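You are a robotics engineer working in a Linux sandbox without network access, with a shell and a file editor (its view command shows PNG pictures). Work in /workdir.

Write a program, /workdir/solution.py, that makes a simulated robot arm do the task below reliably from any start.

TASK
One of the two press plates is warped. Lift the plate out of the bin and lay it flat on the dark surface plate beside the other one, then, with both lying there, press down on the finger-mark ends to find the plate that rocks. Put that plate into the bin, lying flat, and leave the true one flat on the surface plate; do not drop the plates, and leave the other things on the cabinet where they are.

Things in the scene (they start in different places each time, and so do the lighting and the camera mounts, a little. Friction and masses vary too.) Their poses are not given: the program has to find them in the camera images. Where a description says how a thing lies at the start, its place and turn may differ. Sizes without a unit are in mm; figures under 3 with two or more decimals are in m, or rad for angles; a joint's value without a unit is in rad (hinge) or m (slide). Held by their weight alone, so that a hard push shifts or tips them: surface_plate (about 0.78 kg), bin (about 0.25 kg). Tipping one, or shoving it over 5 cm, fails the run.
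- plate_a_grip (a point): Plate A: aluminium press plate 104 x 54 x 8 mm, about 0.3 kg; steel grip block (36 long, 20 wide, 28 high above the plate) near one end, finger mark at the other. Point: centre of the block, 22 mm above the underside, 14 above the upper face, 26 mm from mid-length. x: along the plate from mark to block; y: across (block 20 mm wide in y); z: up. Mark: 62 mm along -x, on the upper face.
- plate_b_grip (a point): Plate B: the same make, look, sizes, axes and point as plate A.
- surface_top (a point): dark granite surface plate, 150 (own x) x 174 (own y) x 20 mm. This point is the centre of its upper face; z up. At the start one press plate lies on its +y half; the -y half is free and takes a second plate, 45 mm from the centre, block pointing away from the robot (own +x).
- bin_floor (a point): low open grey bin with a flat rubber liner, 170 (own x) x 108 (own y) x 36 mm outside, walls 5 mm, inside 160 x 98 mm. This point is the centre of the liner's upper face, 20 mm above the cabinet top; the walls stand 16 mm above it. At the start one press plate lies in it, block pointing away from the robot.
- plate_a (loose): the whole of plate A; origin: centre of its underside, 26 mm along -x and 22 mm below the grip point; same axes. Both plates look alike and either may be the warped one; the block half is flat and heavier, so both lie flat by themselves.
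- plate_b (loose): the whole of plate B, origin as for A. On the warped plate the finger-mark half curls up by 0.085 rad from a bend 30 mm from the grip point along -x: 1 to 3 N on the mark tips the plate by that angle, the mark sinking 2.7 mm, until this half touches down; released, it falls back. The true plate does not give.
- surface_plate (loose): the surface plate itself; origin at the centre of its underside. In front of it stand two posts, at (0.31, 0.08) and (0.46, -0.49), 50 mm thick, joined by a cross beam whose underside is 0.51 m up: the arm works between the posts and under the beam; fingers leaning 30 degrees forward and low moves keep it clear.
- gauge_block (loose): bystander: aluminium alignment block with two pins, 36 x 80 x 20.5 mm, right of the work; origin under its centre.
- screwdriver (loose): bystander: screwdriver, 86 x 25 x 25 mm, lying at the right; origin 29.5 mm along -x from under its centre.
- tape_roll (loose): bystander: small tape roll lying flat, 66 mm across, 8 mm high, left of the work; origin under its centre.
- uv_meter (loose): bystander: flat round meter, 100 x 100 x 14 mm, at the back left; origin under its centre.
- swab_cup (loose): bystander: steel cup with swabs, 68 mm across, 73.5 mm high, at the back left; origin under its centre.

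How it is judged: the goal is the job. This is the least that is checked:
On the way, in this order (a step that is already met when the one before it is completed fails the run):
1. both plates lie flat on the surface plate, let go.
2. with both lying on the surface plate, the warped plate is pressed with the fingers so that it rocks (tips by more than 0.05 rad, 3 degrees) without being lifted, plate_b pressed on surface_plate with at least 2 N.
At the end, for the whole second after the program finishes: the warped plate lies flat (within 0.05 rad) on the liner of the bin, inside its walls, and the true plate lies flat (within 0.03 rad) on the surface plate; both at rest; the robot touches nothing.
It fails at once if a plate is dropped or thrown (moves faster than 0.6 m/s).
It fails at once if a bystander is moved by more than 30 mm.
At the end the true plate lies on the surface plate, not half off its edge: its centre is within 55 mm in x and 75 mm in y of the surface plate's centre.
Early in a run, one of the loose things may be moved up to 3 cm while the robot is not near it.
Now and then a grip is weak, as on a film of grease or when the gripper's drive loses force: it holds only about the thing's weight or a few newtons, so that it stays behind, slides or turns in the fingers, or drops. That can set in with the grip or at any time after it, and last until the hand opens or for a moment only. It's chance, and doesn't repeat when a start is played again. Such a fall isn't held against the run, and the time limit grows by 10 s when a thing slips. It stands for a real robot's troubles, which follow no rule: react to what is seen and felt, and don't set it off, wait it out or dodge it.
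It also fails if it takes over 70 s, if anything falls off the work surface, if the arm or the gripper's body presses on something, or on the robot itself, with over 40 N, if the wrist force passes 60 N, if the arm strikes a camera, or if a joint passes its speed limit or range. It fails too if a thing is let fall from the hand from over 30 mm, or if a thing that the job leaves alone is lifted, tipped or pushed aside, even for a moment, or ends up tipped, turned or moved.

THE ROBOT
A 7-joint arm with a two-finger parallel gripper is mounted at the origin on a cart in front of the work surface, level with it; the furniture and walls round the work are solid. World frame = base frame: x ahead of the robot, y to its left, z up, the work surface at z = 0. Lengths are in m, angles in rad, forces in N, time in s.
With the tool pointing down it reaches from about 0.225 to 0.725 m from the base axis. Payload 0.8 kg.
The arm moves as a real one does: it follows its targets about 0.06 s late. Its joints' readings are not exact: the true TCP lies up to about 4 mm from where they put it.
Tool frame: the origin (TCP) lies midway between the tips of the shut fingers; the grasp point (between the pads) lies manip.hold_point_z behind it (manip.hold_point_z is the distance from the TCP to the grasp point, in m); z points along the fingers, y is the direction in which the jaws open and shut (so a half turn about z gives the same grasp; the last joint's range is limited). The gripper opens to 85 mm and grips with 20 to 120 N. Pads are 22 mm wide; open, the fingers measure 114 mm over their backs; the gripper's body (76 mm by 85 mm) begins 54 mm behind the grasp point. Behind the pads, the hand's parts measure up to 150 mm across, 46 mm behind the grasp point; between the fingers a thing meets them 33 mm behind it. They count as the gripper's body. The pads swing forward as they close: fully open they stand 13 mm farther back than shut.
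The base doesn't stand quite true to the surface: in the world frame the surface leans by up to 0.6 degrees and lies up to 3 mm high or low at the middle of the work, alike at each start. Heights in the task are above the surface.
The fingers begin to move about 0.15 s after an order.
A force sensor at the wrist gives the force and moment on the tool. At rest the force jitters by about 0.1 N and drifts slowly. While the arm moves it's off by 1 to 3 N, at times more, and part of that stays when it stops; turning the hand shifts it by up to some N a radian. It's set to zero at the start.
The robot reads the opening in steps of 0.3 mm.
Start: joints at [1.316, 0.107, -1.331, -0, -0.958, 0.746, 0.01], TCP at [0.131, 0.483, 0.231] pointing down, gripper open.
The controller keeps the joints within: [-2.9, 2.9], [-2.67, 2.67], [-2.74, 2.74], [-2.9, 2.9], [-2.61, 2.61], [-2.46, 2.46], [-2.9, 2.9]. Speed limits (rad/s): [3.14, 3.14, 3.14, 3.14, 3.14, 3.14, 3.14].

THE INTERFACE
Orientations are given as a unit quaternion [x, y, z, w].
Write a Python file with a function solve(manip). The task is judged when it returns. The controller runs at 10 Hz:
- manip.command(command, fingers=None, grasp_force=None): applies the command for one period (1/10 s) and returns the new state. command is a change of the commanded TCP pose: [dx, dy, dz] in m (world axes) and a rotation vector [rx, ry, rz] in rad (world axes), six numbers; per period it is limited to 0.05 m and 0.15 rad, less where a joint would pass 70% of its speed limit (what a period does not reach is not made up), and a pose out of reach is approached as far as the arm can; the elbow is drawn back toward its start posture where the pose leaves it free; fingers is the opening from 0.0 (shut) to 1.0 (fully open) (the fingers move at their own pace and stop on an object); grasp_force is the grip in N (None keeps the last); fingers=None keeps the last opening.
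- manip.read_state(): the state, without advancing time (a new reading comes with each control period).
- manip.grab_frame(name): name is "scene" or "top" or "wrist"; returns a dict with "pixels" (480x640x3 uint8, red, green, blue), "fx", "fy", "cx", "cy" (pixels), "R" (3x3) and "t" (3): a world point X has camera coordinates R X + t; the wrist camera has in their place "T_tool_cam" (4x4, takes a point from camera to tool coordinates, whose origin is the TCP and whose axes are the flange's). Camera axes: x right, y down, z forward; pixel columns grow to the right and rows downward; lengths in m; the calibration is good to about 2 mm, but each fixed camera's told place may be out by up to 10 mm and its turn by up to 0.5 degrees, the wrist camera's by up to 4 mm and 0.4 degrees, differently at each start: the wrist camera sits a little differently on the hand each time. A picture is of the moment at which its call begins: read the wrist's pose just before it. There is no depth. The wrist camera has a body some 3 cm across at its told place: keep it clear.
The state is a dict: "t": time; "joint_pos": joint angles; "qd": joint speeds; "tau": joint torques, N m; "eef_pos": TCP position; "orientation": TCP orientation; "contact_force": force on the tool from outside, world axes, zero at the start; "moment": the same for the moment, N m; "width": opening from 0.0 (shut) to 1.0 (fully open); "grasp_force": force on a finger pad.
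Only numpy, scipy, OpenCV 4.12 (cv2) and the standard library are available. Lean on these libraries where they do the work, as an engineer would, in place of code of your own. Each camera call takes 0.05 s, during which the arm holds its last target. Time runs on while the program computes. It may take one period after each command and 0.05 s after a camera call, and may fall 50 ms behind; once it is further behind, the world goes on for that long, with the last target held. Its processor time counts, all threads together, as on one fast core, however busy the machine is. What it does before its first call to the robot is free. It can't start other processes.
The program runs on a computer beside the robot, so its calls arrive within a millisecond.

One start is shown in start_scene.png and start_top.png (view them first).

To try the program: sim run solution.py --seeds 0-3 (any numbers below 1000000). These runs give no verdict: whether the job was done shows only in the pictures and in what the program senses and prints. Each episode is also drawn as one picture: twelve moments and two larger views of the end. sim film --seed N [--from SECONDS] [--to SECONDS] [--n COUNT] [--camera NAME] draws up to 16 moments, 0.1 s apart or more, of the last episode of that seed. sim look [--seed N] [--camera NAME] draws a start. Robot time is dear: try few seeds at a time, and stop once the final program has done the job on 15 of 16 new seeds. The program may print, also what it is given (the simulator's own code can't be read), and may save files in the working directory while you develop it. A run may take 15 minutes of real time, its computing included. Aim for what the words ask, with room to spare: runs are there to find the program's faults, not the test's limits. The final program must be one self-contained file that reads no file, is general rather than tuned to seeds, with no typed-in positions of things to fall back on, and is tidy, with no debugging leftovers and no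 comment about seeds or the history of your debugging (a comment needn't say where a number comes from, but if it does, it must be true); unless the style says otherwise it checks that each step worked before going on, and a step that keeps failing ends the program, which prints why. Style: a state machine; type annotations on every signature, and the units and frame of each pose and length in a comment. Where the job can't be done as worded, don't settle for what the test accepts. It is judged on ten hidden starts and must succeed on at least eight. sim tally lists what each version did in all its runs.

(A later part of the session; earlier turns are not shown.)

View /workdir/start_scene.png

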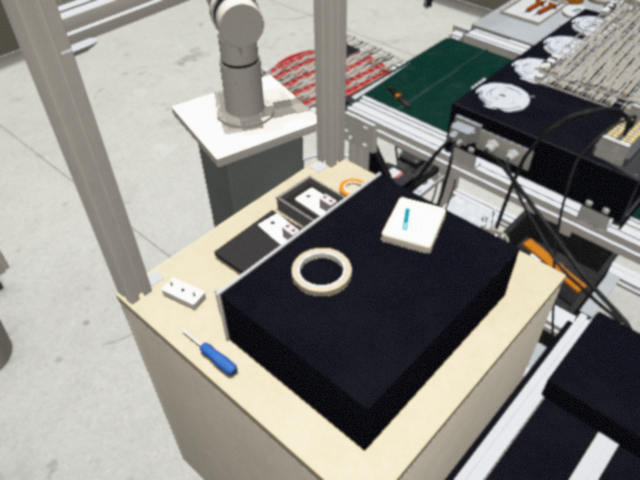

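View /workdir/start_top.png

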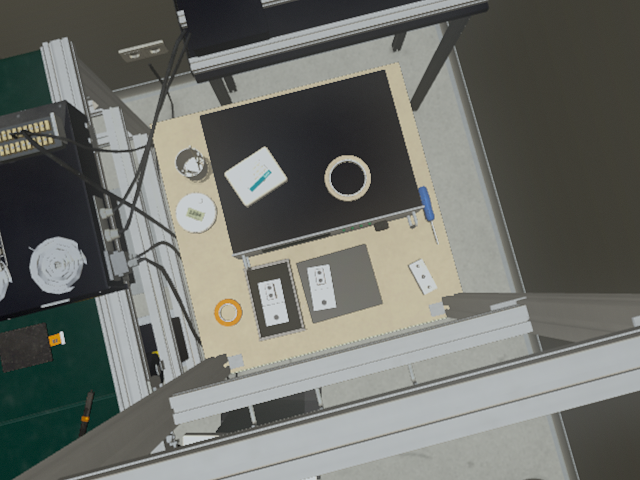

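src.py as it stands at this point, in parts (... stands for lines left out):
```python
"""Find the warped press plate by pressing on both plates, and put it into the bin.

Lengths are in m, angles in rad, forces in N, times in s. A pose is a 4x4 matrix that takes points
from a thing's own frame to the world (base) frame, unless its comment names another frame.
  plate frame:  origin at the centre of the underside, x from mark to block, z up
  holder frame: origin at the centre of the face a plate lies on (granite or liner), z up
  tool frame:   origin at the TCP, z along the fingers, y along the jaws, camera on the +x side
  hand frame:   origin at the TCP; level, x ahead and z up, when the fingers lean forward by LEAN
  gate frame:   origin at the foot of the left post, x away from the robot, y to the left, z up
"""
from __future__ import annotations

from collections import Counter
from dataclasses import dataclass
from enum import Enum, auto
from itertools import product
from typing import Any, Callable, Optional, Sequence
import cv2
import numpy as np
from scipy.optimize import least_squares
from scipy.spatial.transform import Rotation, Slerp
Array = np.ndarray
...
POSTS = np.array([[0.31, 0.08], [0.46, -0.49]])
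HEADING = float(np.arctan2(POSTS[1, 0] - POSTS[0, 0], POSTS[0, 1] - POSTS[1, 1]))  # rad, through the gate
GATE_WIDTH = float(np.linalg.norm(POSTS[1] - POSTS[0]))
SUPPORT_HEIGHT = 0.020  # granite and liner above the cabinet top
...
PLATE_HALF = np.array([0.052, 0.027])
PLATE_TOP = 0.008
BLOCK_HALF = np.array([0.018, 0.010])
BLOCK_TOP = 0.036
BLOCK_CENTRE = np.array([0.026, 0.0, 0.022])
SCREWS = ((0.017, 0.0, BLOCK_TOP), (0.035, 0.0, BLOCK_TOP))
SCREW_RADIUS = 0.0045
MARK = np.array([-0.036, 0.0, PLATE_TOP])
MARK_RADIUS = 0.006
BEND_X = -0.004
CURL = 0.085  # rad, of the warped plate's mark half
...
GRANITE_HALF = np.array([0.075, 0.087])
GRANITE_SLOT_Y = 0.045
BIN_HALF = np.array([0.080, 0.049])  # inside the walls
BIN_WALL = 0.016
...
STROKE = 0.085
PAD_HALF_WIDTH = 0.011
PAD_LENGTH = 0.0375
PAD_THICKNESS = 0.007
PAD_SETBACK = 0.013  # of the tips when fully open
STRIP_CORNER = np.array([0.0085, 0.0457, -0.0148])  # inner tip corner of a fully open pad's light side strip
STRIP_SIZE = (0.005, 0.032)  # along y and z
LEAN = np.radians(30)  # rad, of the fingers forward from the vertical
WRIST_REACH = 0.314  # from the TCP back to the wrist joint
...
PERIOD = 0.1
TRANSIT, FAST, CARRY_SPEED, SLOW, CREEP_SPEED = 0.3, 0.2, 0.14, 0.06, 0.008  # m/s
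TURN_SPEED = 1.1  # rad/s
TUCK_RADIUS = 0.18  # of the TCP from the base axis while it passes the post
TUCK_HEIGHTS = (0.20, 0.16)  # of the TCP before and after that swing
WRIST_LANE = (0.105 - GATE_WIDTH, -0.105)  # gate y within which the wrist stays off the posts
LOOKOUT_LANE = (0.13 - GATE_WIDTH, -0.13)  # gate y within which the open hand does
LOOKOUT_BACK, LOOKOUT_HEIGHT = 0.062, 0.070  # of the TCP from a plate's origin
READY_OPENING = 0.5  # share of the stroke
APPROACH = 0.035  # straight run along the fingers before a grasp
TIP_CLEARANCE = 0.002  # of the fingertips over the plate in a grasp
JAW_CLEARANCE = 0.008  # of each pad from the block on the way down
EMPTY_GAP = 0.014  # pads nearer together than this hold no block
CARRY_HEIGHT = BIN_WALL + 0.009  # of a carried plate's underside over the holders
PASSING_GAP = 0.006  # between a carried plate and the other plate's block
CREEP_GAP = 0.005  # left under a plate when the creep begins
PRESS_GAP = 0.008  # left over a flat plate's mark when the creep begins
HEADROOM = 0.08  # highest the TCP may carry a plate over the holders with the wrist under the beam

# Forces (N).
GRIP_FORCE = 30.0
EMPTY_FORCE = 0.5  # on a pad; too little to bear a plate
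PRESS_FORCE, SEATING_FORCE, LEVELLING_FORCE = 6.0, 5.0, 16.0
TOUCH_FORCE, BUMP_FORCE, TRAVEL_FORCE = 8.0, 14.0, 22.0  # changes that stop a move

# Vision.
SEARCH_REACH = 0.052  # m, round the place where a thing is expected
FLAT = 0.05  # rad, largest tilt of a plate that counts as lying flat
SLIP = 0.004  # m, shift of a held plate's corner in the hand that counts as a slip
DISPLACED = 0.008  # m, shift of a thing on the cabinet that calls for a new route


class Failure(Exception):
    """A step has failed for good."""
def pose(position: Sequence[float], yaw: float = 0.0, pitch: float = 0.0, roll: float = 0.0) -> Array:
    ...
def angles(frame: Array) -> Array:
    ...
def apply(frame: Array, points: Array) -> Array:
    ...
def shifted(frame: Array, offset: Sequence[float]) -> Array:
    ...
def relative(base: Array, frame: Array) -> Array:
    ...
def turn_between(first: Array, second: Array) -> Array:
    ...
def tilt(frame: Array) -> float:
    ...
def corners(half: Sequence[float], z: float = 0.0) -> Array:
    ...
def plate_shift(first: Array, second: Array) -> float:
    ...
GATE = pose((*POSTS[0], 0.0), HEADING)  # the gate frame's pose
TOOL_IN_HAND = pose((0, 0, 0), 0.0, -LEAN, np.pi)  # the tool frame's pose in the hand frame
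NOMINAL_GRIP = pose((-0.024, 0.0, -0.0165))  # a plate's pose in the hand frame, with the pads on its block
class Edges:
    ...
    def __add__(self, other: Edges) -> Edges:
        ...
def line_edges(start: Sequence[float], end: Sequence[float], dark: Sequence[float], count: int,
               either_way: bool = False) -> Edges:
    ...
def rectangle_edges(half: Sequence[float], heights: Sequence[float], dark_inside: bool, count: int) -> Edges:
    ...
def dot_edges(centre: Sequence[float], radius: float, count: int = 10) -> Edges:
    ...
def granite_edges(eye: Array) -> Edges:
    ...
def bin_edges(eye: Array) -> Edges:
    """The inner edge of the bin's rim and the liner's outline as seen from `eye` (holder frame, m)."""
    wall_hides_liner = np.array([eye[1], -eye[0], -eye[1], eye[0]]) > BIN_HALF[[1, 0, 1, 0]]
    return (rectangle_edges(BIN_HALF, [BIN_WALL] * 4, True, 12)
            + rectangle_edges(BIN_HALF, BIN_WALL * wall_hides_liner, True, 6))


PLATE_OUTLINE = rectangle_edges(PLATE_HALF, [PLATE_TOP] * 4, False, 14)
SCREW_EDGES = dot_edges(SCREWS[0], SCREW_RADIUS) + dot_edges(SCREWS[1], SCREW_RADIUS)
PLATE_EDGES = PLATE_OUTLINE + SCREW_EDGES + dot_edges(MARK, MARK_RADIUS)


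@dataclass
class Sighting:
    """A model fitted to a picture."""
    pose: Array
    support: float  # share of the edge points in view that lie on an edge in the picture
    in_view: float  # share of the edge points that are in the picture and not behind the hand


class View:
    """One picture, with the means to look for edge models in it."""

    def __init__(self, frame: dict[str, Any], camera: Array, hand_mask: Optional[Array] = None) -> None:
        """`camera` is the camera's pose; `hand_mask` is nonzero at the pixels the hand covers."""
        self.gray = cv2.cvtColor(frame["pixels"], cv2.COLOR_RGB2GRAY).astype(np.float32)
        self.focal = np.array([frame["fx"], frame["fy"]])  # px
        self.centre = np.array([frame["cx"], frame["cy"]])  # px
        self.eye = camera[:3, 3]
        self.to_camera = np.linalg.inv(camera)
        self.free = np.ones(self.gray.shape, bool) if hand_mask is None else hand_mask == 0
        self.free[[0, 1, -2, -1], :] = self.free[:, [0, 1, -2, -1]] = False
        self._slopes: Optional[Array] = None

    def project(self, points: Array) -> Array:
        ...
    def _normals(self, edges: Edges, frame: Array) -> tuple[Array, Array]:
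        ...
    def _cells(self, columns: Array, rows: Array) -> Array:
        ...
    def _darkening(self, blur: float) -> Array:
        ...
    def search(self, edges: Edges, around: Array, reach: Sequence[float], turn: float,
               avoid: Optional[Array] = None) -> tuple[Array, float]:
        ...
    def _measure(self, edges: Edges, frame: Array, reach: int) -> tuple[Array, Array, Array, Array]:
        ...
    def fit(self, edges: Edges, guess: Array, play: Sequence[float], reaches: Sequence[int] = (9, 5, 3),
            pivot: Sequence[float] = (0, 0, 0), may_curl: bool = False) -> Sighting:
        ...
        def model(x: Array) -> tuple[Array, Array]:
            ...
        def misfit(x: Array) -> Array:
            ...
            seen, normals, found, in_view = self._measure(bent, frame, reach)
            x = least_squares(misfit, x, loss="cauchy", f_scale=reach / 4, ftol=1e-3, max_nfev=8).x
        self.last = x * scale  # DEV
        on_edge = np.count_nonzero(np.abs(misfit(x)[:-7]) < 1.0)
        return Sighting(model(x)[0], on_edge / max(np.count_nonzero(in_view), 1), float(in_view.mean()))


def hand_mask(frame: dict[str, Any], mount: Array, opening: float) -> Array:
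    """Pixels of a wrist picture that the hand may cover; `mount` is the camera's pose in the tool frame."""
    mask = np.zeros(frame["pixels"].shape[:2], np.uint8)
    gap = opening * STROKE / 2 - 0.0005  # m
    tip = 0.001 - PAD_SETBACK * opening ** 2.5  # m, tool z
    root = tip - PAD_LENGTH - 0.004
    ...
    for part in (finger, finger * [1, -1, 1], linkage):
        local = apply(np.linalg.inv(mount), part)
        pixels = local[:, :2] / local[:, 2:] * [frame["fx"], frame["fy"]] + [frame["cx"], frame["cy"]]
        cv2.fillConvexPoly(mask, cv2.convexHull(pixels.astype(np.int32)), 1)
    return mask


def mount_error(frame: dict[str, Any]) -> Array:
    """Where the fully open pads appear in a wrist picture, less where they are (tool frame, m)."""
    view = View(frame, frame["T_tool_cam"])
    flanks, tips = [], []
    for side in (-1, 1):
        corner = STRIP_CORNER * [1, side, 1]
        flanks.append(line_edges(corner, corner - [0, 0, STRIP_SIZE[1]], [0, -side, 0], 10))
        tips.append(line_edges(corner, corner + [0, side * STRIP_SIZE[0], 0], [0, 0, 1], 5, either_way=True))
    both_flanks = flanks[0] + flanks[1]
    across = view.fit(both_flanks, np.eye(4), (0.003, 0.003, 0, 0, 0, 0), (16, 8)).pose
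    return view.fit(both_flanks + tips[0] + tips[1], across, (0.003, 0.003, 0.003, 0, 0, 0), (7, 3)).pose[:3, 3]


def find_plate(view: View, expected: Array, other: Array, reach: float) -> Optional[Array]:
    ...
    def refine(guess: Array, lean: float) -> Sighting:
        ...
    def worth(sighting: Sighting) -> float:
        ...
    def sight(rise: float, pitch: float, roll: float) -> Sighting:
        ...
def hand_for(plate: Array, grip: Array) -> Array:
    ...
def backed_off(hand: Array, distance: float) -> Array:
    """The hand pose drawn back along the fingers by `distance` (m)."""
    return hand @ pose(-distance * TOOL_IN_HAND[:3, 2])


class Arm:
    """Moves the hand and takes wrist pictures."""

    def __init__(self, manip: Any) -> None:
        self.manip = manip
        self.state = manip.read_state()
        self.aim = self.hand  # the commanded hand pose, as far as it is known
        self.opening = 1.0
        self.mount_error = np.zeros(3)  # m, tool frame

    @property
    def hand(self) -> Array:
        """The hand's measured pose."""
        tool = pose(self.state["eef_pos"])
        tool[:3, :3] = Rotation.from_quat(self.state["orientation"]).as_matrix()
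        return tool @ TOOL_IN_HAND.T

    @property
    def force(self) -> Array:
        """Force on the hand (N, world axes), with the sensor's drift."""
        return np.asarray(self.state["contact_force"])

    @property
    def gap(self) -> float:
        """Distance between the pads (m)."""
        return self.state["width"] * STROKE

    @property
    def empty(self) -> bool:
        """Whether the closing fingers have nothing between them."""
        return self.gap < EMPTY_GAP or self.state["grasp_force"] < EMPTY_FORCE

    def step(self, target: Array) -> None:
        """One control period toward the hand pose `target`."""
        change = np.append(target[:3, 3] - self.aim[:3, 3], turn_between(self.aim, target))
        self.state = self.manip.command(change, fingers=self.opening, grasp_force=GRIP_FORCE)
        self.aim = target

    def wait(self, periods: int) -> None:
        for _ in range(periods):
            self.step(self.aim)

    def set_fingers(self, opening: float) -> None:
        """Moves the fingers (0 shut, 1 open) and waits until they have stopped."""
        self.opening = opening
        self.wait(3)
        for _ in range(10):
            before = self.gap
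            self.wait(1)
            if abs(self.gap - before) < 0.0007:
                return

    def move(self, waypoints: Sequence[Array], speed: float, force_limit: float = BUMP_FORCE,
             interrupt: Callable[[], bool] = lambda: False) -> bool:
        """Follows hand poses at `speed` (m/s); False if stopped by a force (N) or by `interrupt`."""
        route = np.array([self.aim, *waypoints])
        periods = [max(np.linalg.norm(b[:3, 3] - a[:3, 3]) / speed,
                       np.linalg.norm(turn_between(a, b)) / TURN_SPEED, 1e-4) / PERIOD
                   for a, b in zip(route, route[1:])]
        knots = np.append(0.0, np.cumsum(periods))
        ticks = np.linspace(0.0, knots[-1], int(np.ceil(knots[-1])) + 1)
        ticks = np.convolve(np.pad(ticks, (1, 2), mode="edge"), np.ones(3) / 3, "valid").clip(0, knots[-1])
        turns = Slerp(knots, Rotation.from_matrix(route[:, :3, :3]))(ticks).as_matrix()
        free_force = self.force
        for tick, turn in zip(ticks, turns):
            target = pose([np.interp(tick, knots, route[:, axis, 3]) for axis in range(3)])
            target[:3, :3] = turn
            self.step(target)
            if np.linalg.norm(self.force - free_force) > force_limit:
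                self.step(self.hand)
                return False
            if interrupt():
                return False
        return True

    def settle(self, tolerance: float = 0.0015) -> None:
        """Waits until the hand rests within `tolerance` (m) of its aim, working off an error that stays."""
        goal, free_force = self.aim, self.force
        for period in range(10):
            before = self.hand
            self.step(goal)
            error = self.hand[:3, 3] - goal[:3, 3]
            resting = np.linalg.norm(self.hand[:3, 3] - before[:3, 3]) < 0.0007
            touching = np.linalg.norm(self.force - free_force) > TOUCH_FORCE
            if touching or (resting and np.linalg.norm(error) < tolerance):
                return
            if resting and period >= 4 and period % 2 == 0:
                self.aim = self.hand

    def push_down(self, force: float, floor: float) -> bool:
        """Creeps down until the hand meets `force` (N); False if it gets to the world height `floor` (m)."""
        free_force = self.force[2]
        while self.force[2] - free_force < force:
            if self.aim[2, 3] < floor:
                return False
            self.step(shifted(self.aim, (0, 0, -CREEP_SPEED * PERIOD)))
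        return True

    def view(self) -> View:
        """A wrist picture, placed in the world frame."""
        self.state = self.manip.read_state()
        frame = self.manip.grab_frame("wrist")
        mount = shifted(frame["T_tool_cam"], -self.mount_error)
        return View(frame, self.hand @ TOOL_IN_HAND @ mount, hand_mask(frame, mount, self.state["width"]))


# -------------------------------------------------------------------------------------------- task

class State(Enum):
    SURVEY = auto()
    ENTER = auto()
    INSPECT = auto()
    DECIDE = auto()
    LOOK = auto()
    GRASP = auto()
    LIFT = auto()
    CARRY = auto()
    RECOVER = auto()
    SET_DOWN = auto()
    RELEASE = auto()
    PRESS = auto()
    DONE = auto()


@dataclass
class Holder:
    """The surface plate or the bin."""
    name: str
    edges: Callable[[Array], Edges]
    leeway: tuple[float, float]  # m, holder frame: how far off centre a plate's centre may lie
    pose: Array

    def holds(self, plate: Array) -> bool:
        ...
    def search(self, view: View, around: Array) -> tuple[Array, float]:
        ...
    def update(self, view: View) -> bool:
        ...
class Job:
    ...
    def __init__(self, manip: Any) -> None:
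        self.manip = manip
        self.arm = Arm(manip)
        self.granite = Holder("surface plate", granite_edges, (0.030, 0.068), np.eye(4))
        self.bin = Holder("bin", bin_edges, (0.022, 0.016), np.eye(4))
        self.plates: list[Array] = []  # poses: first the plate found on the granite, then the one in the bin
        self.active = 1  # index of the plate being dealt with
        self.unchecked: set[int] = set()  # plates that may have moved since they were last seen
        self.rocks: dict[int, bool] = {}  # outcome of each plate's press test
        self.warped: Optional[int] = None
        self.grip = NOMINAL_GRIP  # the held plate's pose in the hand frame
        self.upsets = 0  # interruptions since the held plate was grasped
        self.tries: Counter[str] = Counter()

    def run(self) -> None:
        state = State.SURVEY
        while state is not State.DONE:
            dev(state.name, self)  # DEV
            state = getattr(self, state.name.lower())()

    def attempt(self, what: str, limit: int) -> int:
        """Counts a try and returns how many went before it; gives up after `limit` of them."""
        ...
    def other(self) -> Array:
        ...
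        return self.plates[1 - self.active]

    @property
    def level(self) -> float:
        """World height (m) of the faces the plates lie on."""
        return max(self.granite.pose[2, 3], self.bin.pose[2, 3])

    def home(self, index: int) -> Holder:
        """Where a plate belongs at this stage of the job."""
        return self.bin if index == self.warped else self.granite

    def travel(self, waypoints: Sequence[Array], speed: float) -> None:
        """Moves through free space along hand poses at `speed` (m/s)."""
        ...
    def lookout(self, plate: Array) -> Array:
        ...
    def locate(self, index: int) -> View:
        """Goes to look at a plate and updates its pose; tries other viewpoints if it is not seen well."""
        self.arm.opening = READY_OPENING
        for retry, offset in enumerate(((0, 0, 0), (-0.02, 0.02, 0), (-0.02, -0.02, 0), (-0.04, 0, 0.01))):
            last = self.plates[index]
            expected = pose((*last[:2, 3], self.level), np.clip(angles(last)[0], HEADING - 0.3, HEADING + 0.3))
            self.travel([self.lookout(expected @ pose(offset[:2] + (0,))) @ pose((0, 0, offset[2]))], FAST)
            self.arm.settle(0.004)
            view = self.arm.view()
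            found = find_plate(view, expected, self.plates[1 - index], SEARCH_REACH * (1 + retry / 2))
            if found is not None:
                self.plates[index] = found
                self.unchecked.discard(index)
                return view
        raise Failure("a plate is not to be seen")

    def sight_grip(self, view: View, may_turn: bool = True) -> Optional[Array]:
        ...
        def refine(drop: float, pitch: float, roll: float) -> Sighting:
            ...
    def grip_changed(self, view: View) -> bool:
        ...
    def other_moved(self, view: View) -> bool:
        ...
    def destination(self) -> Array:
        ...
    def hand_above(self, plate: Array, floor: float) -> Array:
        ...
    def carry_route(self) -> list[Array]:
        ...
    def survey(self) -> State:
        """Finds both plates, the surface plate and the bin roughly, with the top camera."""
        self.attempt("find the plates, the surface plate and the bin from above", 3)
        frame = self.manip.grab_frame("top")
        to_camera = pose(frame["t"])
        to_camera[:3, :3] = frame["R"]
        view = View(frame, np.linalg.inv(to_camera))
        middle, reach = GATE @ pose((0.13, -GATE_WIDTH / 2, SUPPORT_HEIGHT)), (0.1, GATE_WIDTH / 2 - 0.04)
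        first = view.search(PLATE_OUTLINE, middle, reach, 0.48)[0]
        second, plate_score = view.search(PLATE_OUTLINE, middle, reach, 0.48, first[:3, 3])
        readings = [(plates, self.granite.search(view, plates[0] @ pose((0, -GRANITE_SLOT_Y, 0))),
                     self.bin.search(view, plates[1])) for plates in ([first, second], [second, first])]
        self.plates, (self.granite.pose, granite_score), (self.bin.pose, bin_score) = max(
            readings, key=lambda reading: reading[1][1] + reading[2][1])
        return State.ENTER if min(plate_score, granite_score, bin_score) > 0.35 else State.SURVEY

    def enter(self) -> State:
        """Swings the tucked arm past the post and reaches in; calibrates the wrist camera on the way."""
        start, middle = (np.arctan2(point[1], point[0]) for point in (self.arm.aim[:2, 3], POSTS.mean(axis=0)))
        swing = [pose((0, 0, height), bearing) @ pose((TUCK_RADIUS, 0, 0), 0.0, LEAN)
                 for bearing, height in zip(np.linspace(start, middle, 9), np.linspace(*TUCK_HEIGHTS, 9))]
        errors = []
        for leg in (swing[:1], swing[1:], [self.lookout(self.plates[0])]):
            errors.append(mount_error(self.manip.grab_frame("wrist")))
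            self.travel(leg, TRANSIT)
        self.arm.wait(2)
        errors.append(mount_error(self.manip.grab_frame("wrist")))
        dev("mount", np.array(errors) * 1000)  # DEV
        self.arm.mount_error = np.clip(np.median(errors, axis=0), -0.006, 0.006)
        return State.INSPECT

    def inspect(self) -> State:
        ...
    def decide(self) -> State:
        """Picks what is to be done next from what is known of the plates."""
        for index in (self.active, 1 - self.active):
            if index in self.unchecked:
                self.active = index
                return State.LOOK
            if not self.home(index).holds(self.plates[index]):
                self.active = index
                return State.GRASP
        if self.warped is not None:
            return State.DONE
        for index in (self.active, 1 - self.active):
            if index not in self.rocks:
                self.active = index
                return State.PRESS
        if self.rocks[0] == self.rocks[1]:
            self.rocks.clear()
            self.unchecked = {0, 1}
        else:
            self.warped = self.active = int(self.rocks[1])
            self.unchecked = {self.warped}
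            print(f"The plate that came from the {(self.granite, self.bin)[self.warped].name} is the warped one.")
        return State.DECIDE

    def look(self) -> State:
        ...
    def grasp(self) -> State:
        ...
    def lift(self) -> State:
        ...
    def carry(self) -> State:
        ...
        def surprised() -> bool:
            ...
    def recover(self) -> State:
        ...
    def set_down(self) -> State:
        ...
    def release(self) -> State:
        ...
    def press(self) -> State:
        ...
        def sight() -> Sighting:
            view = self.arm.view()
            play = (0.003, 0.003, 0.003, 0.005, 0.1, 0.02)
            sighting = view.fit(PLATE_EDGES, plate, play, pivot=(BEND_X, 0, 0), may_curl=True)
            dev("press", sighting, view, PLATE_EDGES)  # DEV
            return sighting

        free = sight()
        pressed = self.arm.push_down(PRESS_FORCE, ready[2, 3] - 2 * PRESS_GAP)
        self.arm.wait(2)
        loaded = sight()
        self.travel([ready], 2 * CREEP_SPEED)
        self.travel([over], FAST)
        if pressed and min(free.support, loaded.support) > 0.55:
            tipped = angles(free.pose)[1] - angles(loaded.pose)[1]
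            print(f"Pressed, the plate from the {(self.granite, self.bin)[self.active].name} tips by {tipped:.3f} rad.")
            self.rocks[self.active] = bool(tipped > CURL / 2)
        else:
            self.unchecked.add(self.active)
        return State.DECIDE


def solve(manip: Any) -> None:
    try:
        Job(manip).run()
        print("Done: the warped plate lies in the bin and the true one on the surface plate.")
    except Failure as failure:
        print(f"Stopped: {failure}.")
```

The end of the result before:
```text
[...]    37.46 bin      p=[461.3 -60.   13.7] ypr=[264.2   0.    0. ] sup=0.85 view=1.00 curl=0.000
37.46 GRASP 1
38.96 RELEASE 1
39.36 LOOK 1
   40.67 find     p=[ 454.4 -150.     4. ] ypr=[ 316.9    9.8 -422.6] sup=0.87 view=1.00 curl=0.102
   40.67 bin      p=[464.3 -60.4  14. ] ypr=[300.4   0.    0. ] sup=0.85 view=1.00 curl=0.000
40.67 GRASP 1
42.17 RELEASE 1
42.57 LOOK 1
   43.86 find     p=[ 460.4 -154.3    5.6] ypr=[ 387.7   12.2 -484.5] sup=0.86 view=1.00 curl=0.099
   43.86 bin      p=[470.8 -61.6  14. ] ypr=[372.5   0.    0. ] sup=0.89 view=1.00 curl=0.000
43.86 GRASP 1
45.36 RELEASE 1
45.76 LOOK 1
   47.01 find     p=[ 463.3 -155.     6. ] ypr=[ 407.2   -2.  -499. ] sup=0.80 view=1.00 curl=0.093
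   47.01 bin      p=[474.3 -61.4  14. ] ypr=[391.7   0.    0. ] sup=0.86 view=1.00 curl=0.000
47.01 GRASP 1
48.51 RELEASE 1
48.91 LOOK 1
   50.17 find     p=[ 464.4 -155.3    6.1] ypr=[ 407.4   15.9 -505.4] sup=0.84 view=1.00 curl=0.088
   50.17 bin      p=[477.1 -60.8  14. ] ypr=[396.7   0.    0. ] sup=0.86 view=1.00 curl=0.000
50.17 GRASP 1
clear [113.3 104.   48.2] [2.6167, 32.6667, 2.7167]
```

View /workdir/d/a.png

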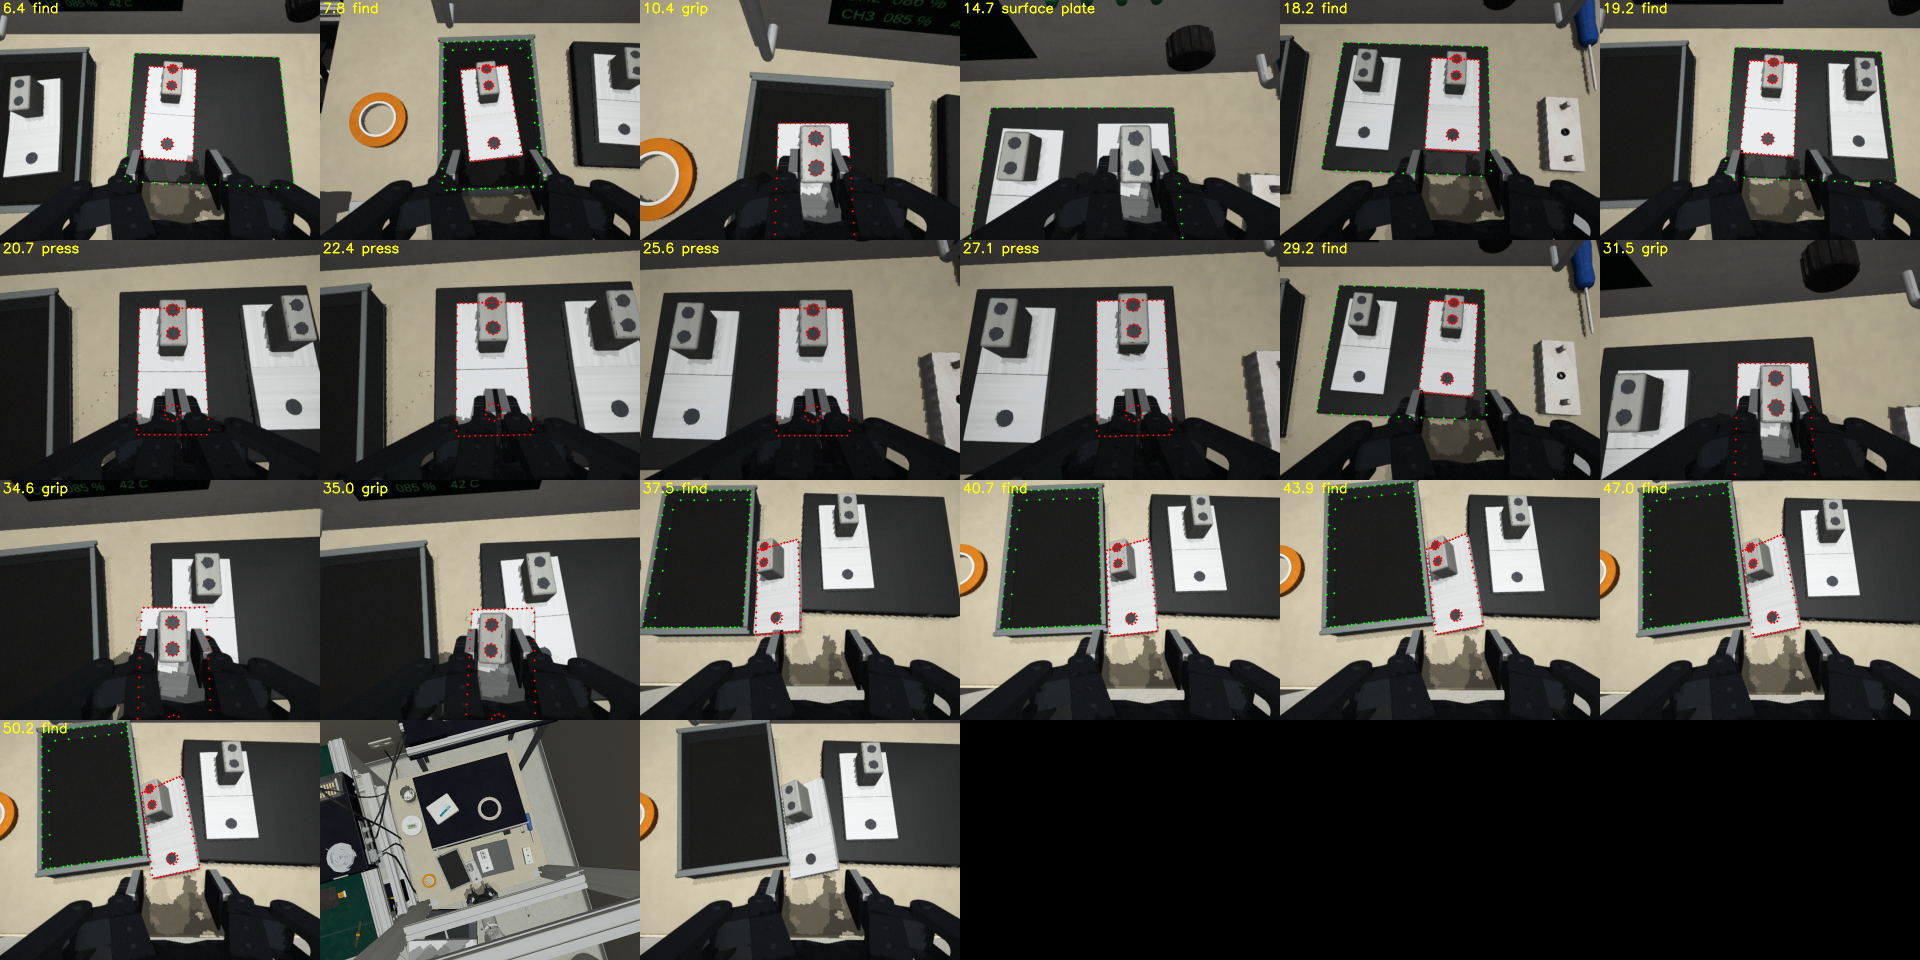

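```bash
cd /workdir; python3 - <<'E'
import pickle,numpy as np
from src import *
np.set_printoptions(precision=1,suppress=True,linewidth=220)
L=pickle.load(open('d/rC_158487.pkl','rb'))
F=[(t,d['pose']) for t,g,d in L['ev'] if g=='find']
for s in L['states']:
    if 38.2<=s['t']<=39.1 or 41.6<s['t']<42.3 or 44.9<s['t']<45.5:
        P=[p for t,p in F if t<s['t']][-1]
        print(f"{s['t']:.2f} {s['phase']:8}",s['eef_pos']*1000,'in plate',apply(np.linalg.inv(P),s['eef_pos'])*1000,s['contact_force'],round(s['width']*85,1),round(s['grasp_force'],1))
E
```

```text
38.26 GRASP    [ 452.8 -125.3   47.2] in plate [ 6.2  2.8 48.6] [-1.3 -0.1  0.5] 31.0 0.0
38.36 GRASP    [ 453.7 -127.6   48. ] in plate [ 6.3  0.3 48.3] [-1.4 -1.4  1.2] 31.0 0.0
38.46 GRASP    [ 454.1 -129.2   48.4] in plate [ 6.3 -1.4 48. ] [-1.4 -2.1  0.7] 31.0 0.0
38.56 GRASP    [ 453.9 -129.7   48.1] in plate [ 6.  -1.7 47.6] [-1.4 -2.   0.6] 31.0 0.0
38.66 GRASP    [ 454.7 -130.2   47.8] in plate [ 6.6 -2.2 47. ] [-0.7 -1.4  1.2] 31.0 0.0
38.76 GRASP    [ 455.6 -131.1   44.8] in plate [ 7.2 -2.1 43.9] [-0.6 -1.8  1.6] 31.0 0.0
38.86 GRASP    [ 456.8 -131.4   39.5] in plate [ 8.5 -0.6 38.8] [-7.6  0.1 11.8] 31.0 6.4
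38.96 GRASP    [ 460.9 -132.6   40.2] in plate [12.  -3.  38.6] [-0.2 -1.   3.4] 31.0 1.6
39.06 RELEASE  [ 455.2 -130.8   40.4] in plate [ 7. -0. 40.] [-1.3 -1.8  0.3] 31.0 0.0
41.67 GRASP    [ 455.5 -131.4   48.7] in plate [ 6.4 -2.5 48. ] [-1.5 -1.6  0.7] 31.3 0.0
41.77 GRASP    [ 456.1 -131.9   48.6] in plate [ 6.8 -3.1 47.6] [-1.2 -1.6  0.8] 31.3 0.0
41.87 GRASP    [ 457.2 -132.9   45.9] in plate [ 7.5 -3.2 44.6] [-0.7 -2.   1.1] 31.3 0.0
41.97 GRASP    [ 457.9 -132.2   39.7] in plate [ 8.5 -0.2 39.1] [-4.3 -1.   4.6] 31.3 2.5
42.07 GRASP    [ 465.5 -134.1   39.4] in plate [15.1 -4.  37.2] [-6.1  0.4 13.9] 31.3 7.1
42.17 GRASP    [ 469.1 -135.5   39.9] in plate [18.1 -6.4 36.7] [-0.5 -1.   6.1] 31.3 2.6
42.27 RELEASE  [ 464.8 -133.9   41. ] in plate [14.5 -4.2 38.9] [-1.9 -2.2  0.6] 31.3 0.0
44.96 GRASP    [ 460.1 -134.3   50.8] in plate [ 6.8 -4.7 48.7] [-1.4 -1.4  0.9] 32.8 0.0
45.06 GRASP    [ 460.7 -135.    47.5] in plate [ 7.1 -3.9 45.5] [-1.5 -1.5  0.9] 32.8 0.0
45.16 GRASP    [ 462.2 -134.2   42. ] in plate [ 8.9 -1.1 40.7] [-1.1 -1.5  0.4] 32.8 0.0
45.26 GRASP    [ 466.7 -134.7   38.5] in plate [12.8 -1.5 36.7] [-6.  -0.3  9.8] 32.8 4.7
45.36 GRASP    [ 470.4 -135.7   39. ] in plate [15.9 -3.9 36. ] [-0.7 -0.3  4.6] 32.8 1.9
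45.46 RELEASE  [ 466.  -134.7   40.3] in plate [12.2 -2.1 38.3] [-1.9 -2.8  0.9] 32.8 0.0
```

```bash
cd /workdir; python3 - <<'E'
import re
s=open('src.py').read()
def rep(a,b):
    global s
    assert s.count(a)==1,(a,s.count(a));s=s.replace(a,b)
rep('''        for retry, offset in enumerate(((0, 0, 0), (-0.02, 0.02, 0), (-0.02, -0.02, 0), (-0.04, 0, 0.01))):
            last = self.plates[index]
            expected = pose((*last[:2, 3], self.level), np.clip(angles(last)[0], HEADING - 0.3, HEADING + 0.3))
            self.travel([self.lookout(expected @ pose(offset[:2] + (0,))) @ pose((0, 0, offset[2]))], FAST)
''','''        last = self.plates[index]
        expected = pose((*last[:2, 3], self.level), np.clip(angles(last)[0], HEADING - 0.3, HEADING + 0.3))
        for retry, offset in enumerate(VIEWPOINTS):
            self.travel([self.lookout(expected @ pose(offset))], FAST)
''')
rep("FLAT = 0.05 ","VIEWPOINTS = ((0, 0, 0), (-0.02, 0.02, 0), (-0.02, -0.02, 0), (-0.04, 0, 0))  # m, plate frame, tried in turn\nROCKING = 0.06  # rad, least tip under the press that marks a plate as warped\nFLAT = 0.05 ")
rep("tipped > CURL / 2","tipped > ROCKING")
s=s.replace("hand_mask: Optional","covered: Optional").replace("`hand_mask` is nonzero","`covered` is nonzero").replace("if hand_mask is None else hand_mask == 0","if covered is None else covered == 0")
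s=s.replace("def mount_error(","def measure_mount_error(").replace("append(mount_error(","append(measure_mount_error(")
s=s.replace('frame["','shot["').replace("frame: dict[str, Any]","shot: dict[str, Any]").replace("frame = self.manip.grab_frame","shot = self.manip.grab_frame").replace("View(frame,","View(shot,").replace("hand_mask(frame,","hand_mask(shot,")
rep("# highest the TCP may carry a plate over the holders with the wrist under the beam","# limit on the TCP's height over the holders in a carry, to keep the wrist under the beam")
rep("    def wait(self, periods: int) -> None:\n",'    def wait(self, periods: int) -> None:\n        """Holds the aim for some control periods."""\n')
rep("    def run(self) -> None:\n",'    def run(self) -> None:\n        """Steps through the states until the job is done; raises Failure if it cannot be."""\n')
rep("def solve(manip: Any) -> None:\n",'def solve(manip: Any) -> None:\n    """Does the job, or prints why it could not."""\n')
rep("    pose: Array\n    support: float","    pose: Array  # in the frame the camera's pose was given in\n    support: float")
rep("centre may lie\n    pose: Array\n","centre may lie\n    pose: Array  # of the holder frame\n")
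rep("        self.eye = camera[:3, 3]\n        self.to_camera = np.linalg.inv(camera)\n","        self.eye = camera[:3, 3]  # m\n        self.to_camera = np.linalg.inv(camera)  # the world's pose in the camera frame\n")
rep("        self.opening = 1.0\n","        self.opening = 1.0  # commanded share of the stroke\n")
rep("        self.warped: Optional[int] = None\n","        self.warped: Optional[int] = None  # index of the warped plate, once known\n")
rep('''        middle, reach = GATE @ pose((0.13, -GATE_WIDTH / 2, SUPPORT_HEIGHT)), (0.1, GATE_WIDTH / 2 - 0.04)
''','''        # The search covers the strip of cabinet that the arm can reach through the gate (gate frame, m).
        middle, reach = GATE @ pose((0.13, -GATE_WIDTH / 2, SUPPORT_HEIGHT)), (0.1, GATE_WIDTH / 2 - 0.04)
''')
rep('''            print(f"Pressed, the plate from the {(self.granite, self.bin)[self.active].name} tips by {tipped:.3f} rad.")''','''            print(f"Pressed, {self.name(self.active)} tips by {tipped:.3f} rad.")''')
rep('''            print(f"The plate that came from the {(self.granite, self.bin)[self.warped].name} is the warped one.")''','''            print(f"The warped one is {self.name(self.warped)}.")''')
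rep("    def home(self, index","    def name(self, index: int) -> str:\n        \"\"\"What a plate is called in messages.\"\"\"\n        return f\"the plate from the {(self.granite, self.bin)[index].name}\"\n\n    def home(self, index")
rep("unless its comment names another frame.\n","unless its comment names another frame.\nA `play` is three lengths and three angles in the fitted thing's own frame; a `shot` is a camera frame.\n")
s=s.replace("a `shot` is a camera frame.","a `shot` is a grabbed picture.")
open('src.py','w').write(s)
f=''.join(l for l in s.splitlines(True) if '# DEV' not in l)
open('solution.py','w').write(f)
import ast
for n in ast.walk(ast.parse(f)):
    if isinstance(n,ast.FunctionDef):
        assert n.returns is not None and all(a.annotation for a in n.args.args if a.arg!='self'),n.name
print(max(map(len,f.splitlines())),len(f.splitlines()),[c for c in re.findall(r'\b[A-Z][A-Z_]{3,}\b',f) if f.count(c)==1],'dev' in f,'seed' in f)
E
sim run solution.py --seeds 100-103
```

```text
113 947 ['INTER_LINEAR', 'BORDER_REPLICATE'] False False
seed 100: ran (40.57 s, 0.07 s of it while the program computed)
  peaks (forces smoothed over 0.04 s; joint_speed as a share of its limit): {'wrist_N': 9.01, 'joint_speed': 0.52}
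  printed:
    Pressed, the plate from the surface plate tips by -0.001 rad.
    Pressed, the plate from the bin tips by 0.086 rad.
    The warped one is the plate from the bin.
    Done: the warped plate lies in the bin and the true one on the surface plate.
seed 101: ran (40.83 s, 0.08 s of it while the program computed)
  peaks (forces smoothed over 0.04 s; joint_speed as a share of its limit): {'wrist_N': 8.67, 'joint_speed': 0.37}
  printed:
    The plate has shifted by 6 mm in the fingers.
    Pressed, the plate from the surface plate tips by 0.086 rad.
    Pressed, the plate from the bin tips by -0.002 rad.
    The warped one is the plate from the surface plate.
    Done: the warped plate lies in the bin and the true one on the surface plate.
seed 102: ran (41.28 s, 0.08 s of it while the program computed)
  peaks (forces smoothed over 0.04 s; joint_speed as a share of its limit): {'wrist_N': 8.63, 'joint_speed': 0.49}
  printed:
    Pressed, the plate from the surface plate tips by 0.084 rad.
    Pressed, the plate from the bin tips by -0.001 rad.
    The warped one is the plate from the surface plate.
    Done: the warped plate lies in the bin and the true one on the surface plate.
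seed 103: ran (52.83 s, 0.07 s of it while the program computed)
  peaks (forces smoothed over 0.04 s; joint_speed as a share of its limit): {'wrist_N': 7.97, 'joint_speed': 0.37}
  printed:
    The plate has shifted by 10 mm in the fingers.
    The plate has shifted by 4 mm in the fingers.
    Pressed, the plate from the surface plate tips by 0.000 rad.
    Pressed, the plate from the bin tips by 0.083 rad.
    The warped one is the plate from the bin.
    Done: the warped plate lies in the bin and the true one on the surface plate.
seed 100 drawn, picture: /workdir/pics/film_40_100.png
seed 101 drawn, picture: /workdir/pics/film_40_101.png
seed 102 drawn, picture: /workdir/pics/film_40_102.png
seed 103 drawn, picture: /workdir/pics/film_40_103.png
4 run
```

```bash
cd /workdir; sim run solution.py --seeds 104-107 | grep -v drawn
```

View /workdir/pics/film_40_103.png

```text
seed 104: ran (40.02 s, 0.07 s of it while the program computed)
  peaks (forces smoothed over 0.04 s; joint_speed as a share of its limit): {'wrist_N': 8.71, 'joint_speed': 0.48}
  printed:
    The plate has shifted by 3 mm in the fingers.
    Pressed, the plate from the surface plate tips by -0.002 rad.
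    Pressed, the plate from the bin tips by 0.084 rad.
    The warped one is the plate from the bin.
    Done: the warped plate lies in the bin and the true one on the surface plate.
seed 105: ran (40.49 s, 0.09 s of it while the program computed)
  peaks (forces smoothed over 0.04 s; joint_speed as a share of its limit): {'wrist_N': 7.9, 'joint_speed': 0.47}
  printed:
    Pressed, the plate from the surface plate tips by 0.087 rad.
    Pressed, the plate from the bin tips by -0.000 rad.
    The warped one is the plate from the surface plate.
    Done: the warped plate lies in the bin and the true one on the surface plate.
seed 106: ran (41.46 s, 0.06 s of it while the program computed)
  peaks (forces smoothed over 0.04 s; joint_speed as a share of its limit): {'wrist_N': 9.14, 'joint_speed': 0.49}
  printed:
    Pressed, the plate from the surface plate tips by 0.086 rad.
    Pressed, the plate from the bin tips by 0.001 rad.
    The warped one is the plate from the surface plate.
    Done: the warped plate lies in the bin and the true one on the surface plate.
seed 107: ran (43.53 s, 0.08 s of it while the program computed)
  peaks (forces smoothed over 0.04 s; joint_speed as a share of its limit): {'wrist_N': 8.3, 'joint_speed': 0.45}
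  printed:
    Pressed, the plate from the surface plate tips by -0.002 rad.
    Pressed, the plate from the bin tips by 0.085 rad.
    The warped one is the plate from the bin.
    The plate has shifted by 4 mm in the fingers.
    Done: the warped plate lies in the bin and the true one on the surface plate.
4 run
```

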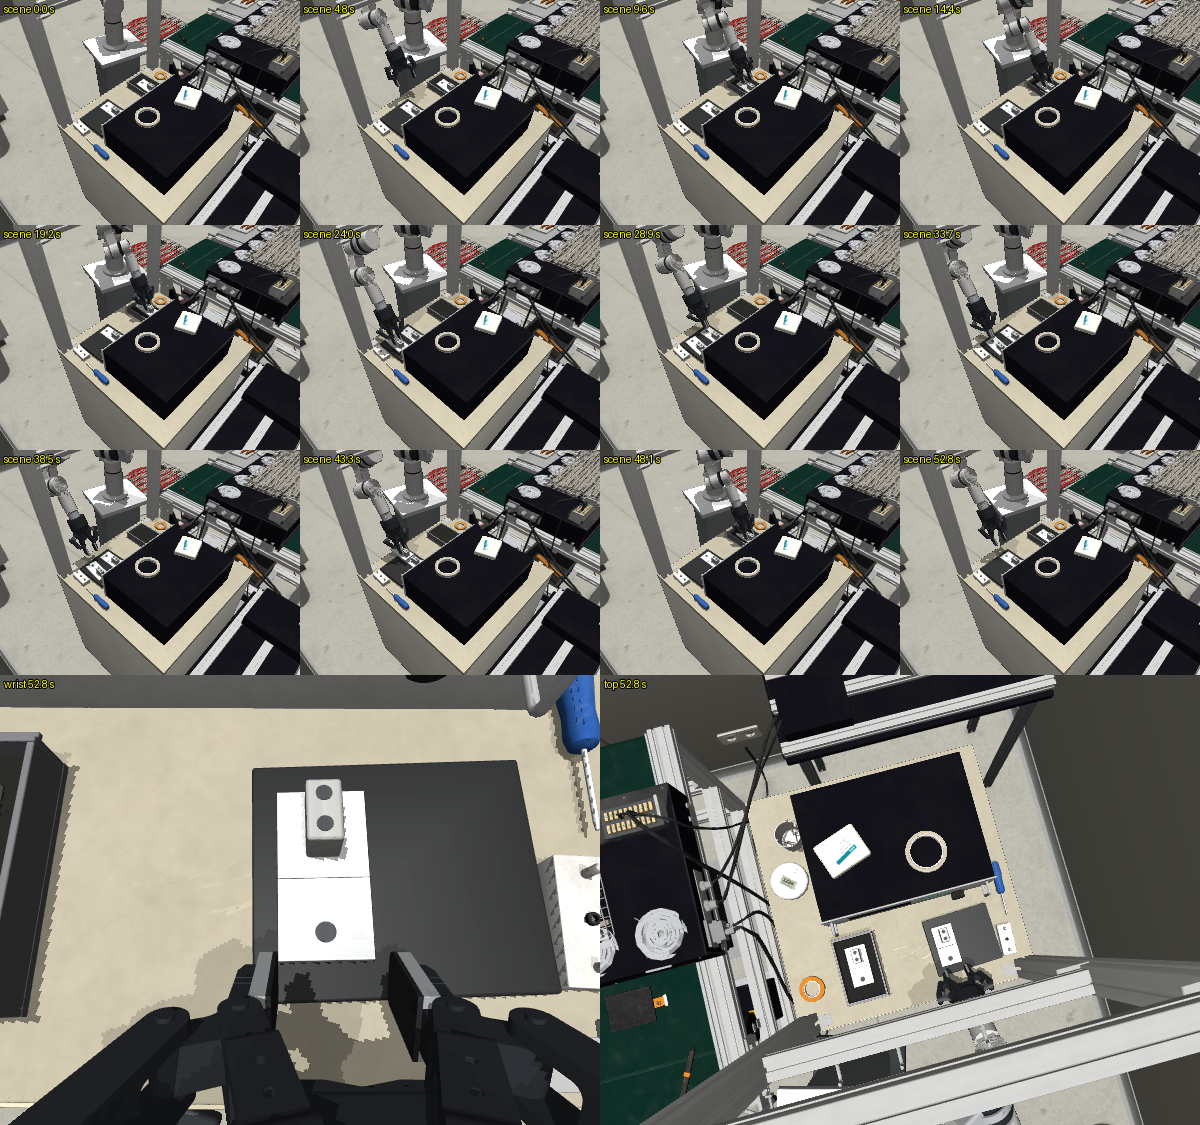

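```bash
cd /workdir; sim run solution.py --seeds 108-111 | grep -v drawn; sim run solution.py --seeds 112-115 | grep -v drawn; sim tally solution.py; python3 - <<'E'
import cv2,glob,numpy as np
ims=[]
for s in range(100,116):
    im=cv2.imread(sorted(glob.glob(f'/workdir/pics/film_*_{s}.png'))[-1]);c=cv2.resize(im[875:1045,770:1050],None,fx=1.7,fy=1.7,interpolation=cv2.INTER_CUBIC);cv2.putText(c,str(s),(5,22),0,.8,(0,255,255),2);ims.append(c)
cv2.imwrite('/workdir/d/a.png',np.vstack([np.hstack(ims[i:i+4]) for i in range(0,16,4)]))
E
```

View /workdir/d/a.png

```text
seed 108: ran (41.29 s, 0.09 s of it while the program computed)
  peaks (forces smoothed over 0.04 s; joint_speed as a share of its limit): {'wrist_N': 7.91, 'joint_speed': 0.46}
  printed:
    Pressed, the plate from the surface plate tips by 0.000 rad.
    Pressed, the plate from the bin tips by 0.085 rad.
    The warped one is the plate from the bin.
    Done: the warped plate lies in the bin and the true one on the surface plate.
seed 109: ran (42.78 s, 0.08 s of it while the program computed)
  peaks (forces smoothed over 0.04 s; joint_speed as a share of its limit): {'wrist_N': 8.36, 'joint_speed': 0.36}
  printed:
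    Pressed, the plate from the surface plate tips by -0.001 rad.
    Pressed, the plate from the bin tips by 0.086 rad.
    The warped one is the plate from the bin.
    Done: the warped plate lies in the bin and the true one on the surface plate.
seed 110: ran (43.98 s, 0.07 s of it while the program computed)
  peaks (forces smoothed over 0.04 s; joint_speed as a share of its limit): {'wrist_N': 8.97, 'joint_speed': 0.44}
  printed:
    Pressed, the plate from the surface plate tips by -0.001 rad.
    Pressed, the plate from the bin tips by 0.085 rad.
    The warped one is the plate from the bin.
    Done: the warped plate lies in the bin and the true one on the surface plate.
seed 111: ran (41.7 s, 0.1 s of it while the program computed)
  peaks (forces smoothed over 0.04 s; joint_speed as a share of its limit): {'wrist_N': 8.34, 'joint_speed': 0.54}
  printed:
    Pressed, the plate from the surface plate tips by 0.084 rad.
    Pressed, the plate from the bin tips by -0.000 rad.
    The warped one is the plate from the surface plate.
    Done: the warped plate lies in the bin and the true one on the surface plate.
4 run
seed 112: ran (42.57 s, 0.07 s of it while the program computed)
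  peaks (forces smoothed over 0.04 s; joint_speed as a share of its limit): {'wrist_N': 8.51, 'joint_speed': 0.43}
  printed:
    The plate has shifted by 6 mm in the fingers.
    Pressed, the plate from the surface plate tips by -0.002 rad.
    Pressed, the plate from the bin tips by 0.086 rad.
    The warped one is the plate from the bin.
    The plate has shifted by 9 mm in the fingers.
    Done: the warped plate lies in the bin and the true one on the surface plate.
seed 113: ran (40.93 s, 0.07 s of it while the program computed)
  peaks (forces smoothed over 0.04 s; joint_speed as a share of its limit): {'wrist_N': 8.23, 'joint_speed': 0.44}
  printed:
    Pressed, the plate from the surface plate tips by 0.086 rad.
    Pressed, the plate from the bin tips by 0.000 rad.
    The warped one is the plate from the surface plate.
    Done: the warped plate lies in the bin and the true one on the surface plate.
seed 114: ran (40.42 s, 0.07 s of it while the program computed)
  peaks (forces smoothed over 0.04 s; joint_speed as a share of its limit): {'wrist_N': 8.25, 'joint_speed': 0.4}
  printed:
    Pressed, the plate from the surface plate tips by 0.085 rad.
    Pressed, the plate from the bin tips by 0.002 rad.
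    The warped one is the plate from the surface plate.
    Done: the warped plate lies in the bin and the true one on the surface plate.
seed 115: ran (41.73 s, 0.07 s of it while the program computed)
  peaks (forces smoothed over 0.04 s; joint_speed as a share of its limit): {'wrist_N': 8.77, 'joint_speed': 0.45}
  printed:
    Pressed, the plate from the surface plate tips by 0.084 rad.
    Pressed, the plate from the bin tips by -0.001 rad.
    The warped one is the plate from the surface plate.
    Done: the warped plate lies in the bin and the true one on the surface plate.
4 run
versions 1-3: 6 runs
version 4, probe0.py: 16 runs, on seeds 4-19; peak wrist force 0 N, highest fall 0 mm, largest shift of a thing to be left alone 0 mm
version 5, dev.py: 1 runs, on seeds 0; peak wrist force 9 N, highest fall 0 mm, largest shift of a thing to be left alone 0 mm
version 6, dev.py: 4 runs, on seeds 1-4; peak wrist force 9 N, highest fall 0 mm, largest shift of a thing to be left alone 0 mm
version 7, dev_A.py: 1 runs, on seeds 0; peak wrist force 14 N, highest fall 1 mm, largest shift of a thing to be left alone 0 mm
version 8, dev_B.py: 1 runs, on seeds 1; peak wrist force 7 N, highest fall 594 mm, largest shift of a thing to be left alone 0 mm
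version 9, dev_C.py: 1 runs, on seeds 7; peak wrist force 18 N, highest fall 635 mm, largest shift of a thing to be left alone 0 mm
version 10, dev_B.py: 1 runs, on seeds 1; peak wrist force 19 N, highest fall 1 mm, largest shift of a thing to be left alone 0 mm
version 11, dev_C.py: 1 runs, on seeds 7; peak wrist force 18 N, highest fall 4 mm, largest shift of a thing to be left alone 0 mm
version 12, dev_C.py: 1 runs, on seeds 7; peak wrist force 14 N, highest fall 2 mm, largest shift of a thing to be left alone 0 mm
version 13, dev.py: 2 runs, on seeds 12,16; peak wrist force 9 N, highest fall 0 mm, largest shift of a thing to be left alone 0 mm
version 14, dev_C.py: 1 runs, on seeds 7; peak wrist force 13 N, highest fall 1 mm, largest shift of a thing to be left alone 0 mm
version 15, solution.py as it stands: 16 runs, on seeds 100-115; peak wrist force 9 N, highest fall 0 mm, largest shift of a thing to be left alone 0 mm
```

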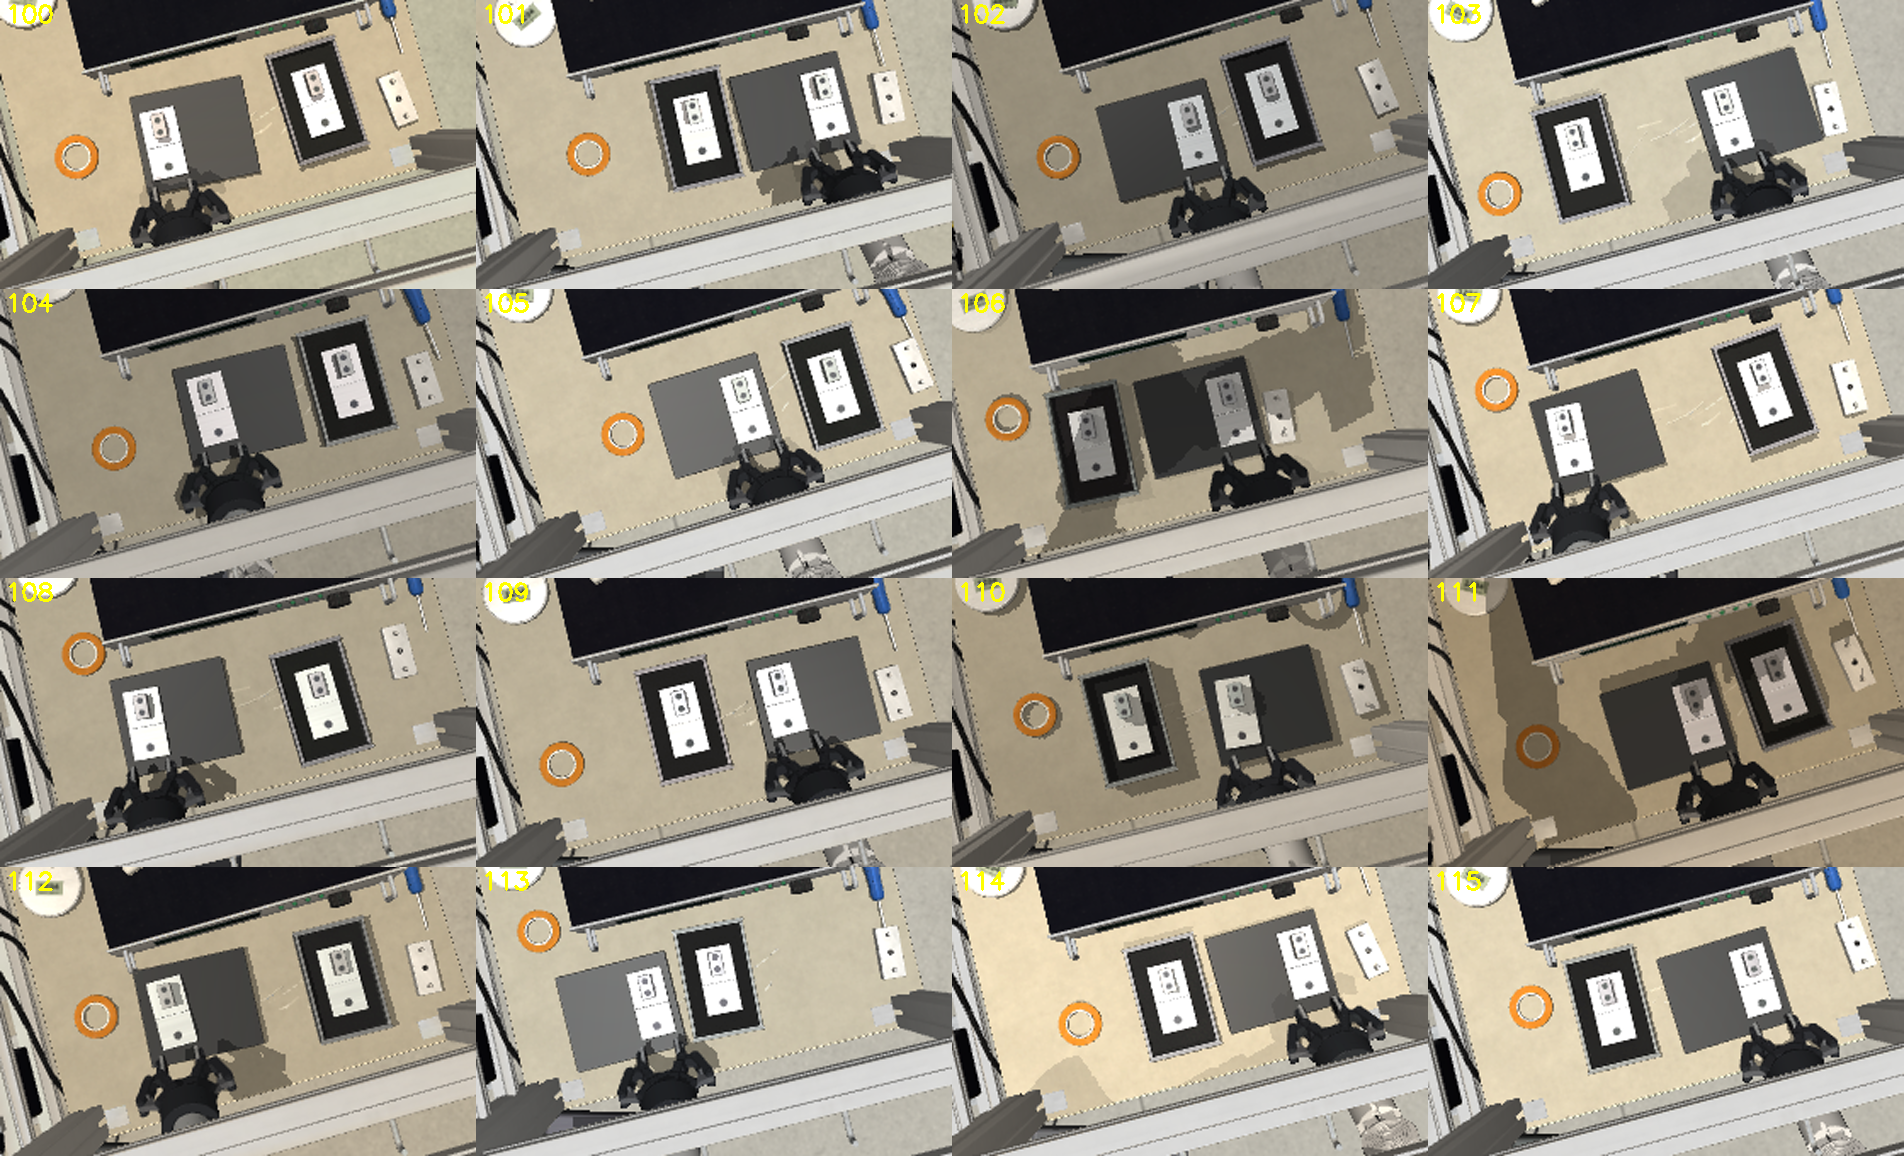

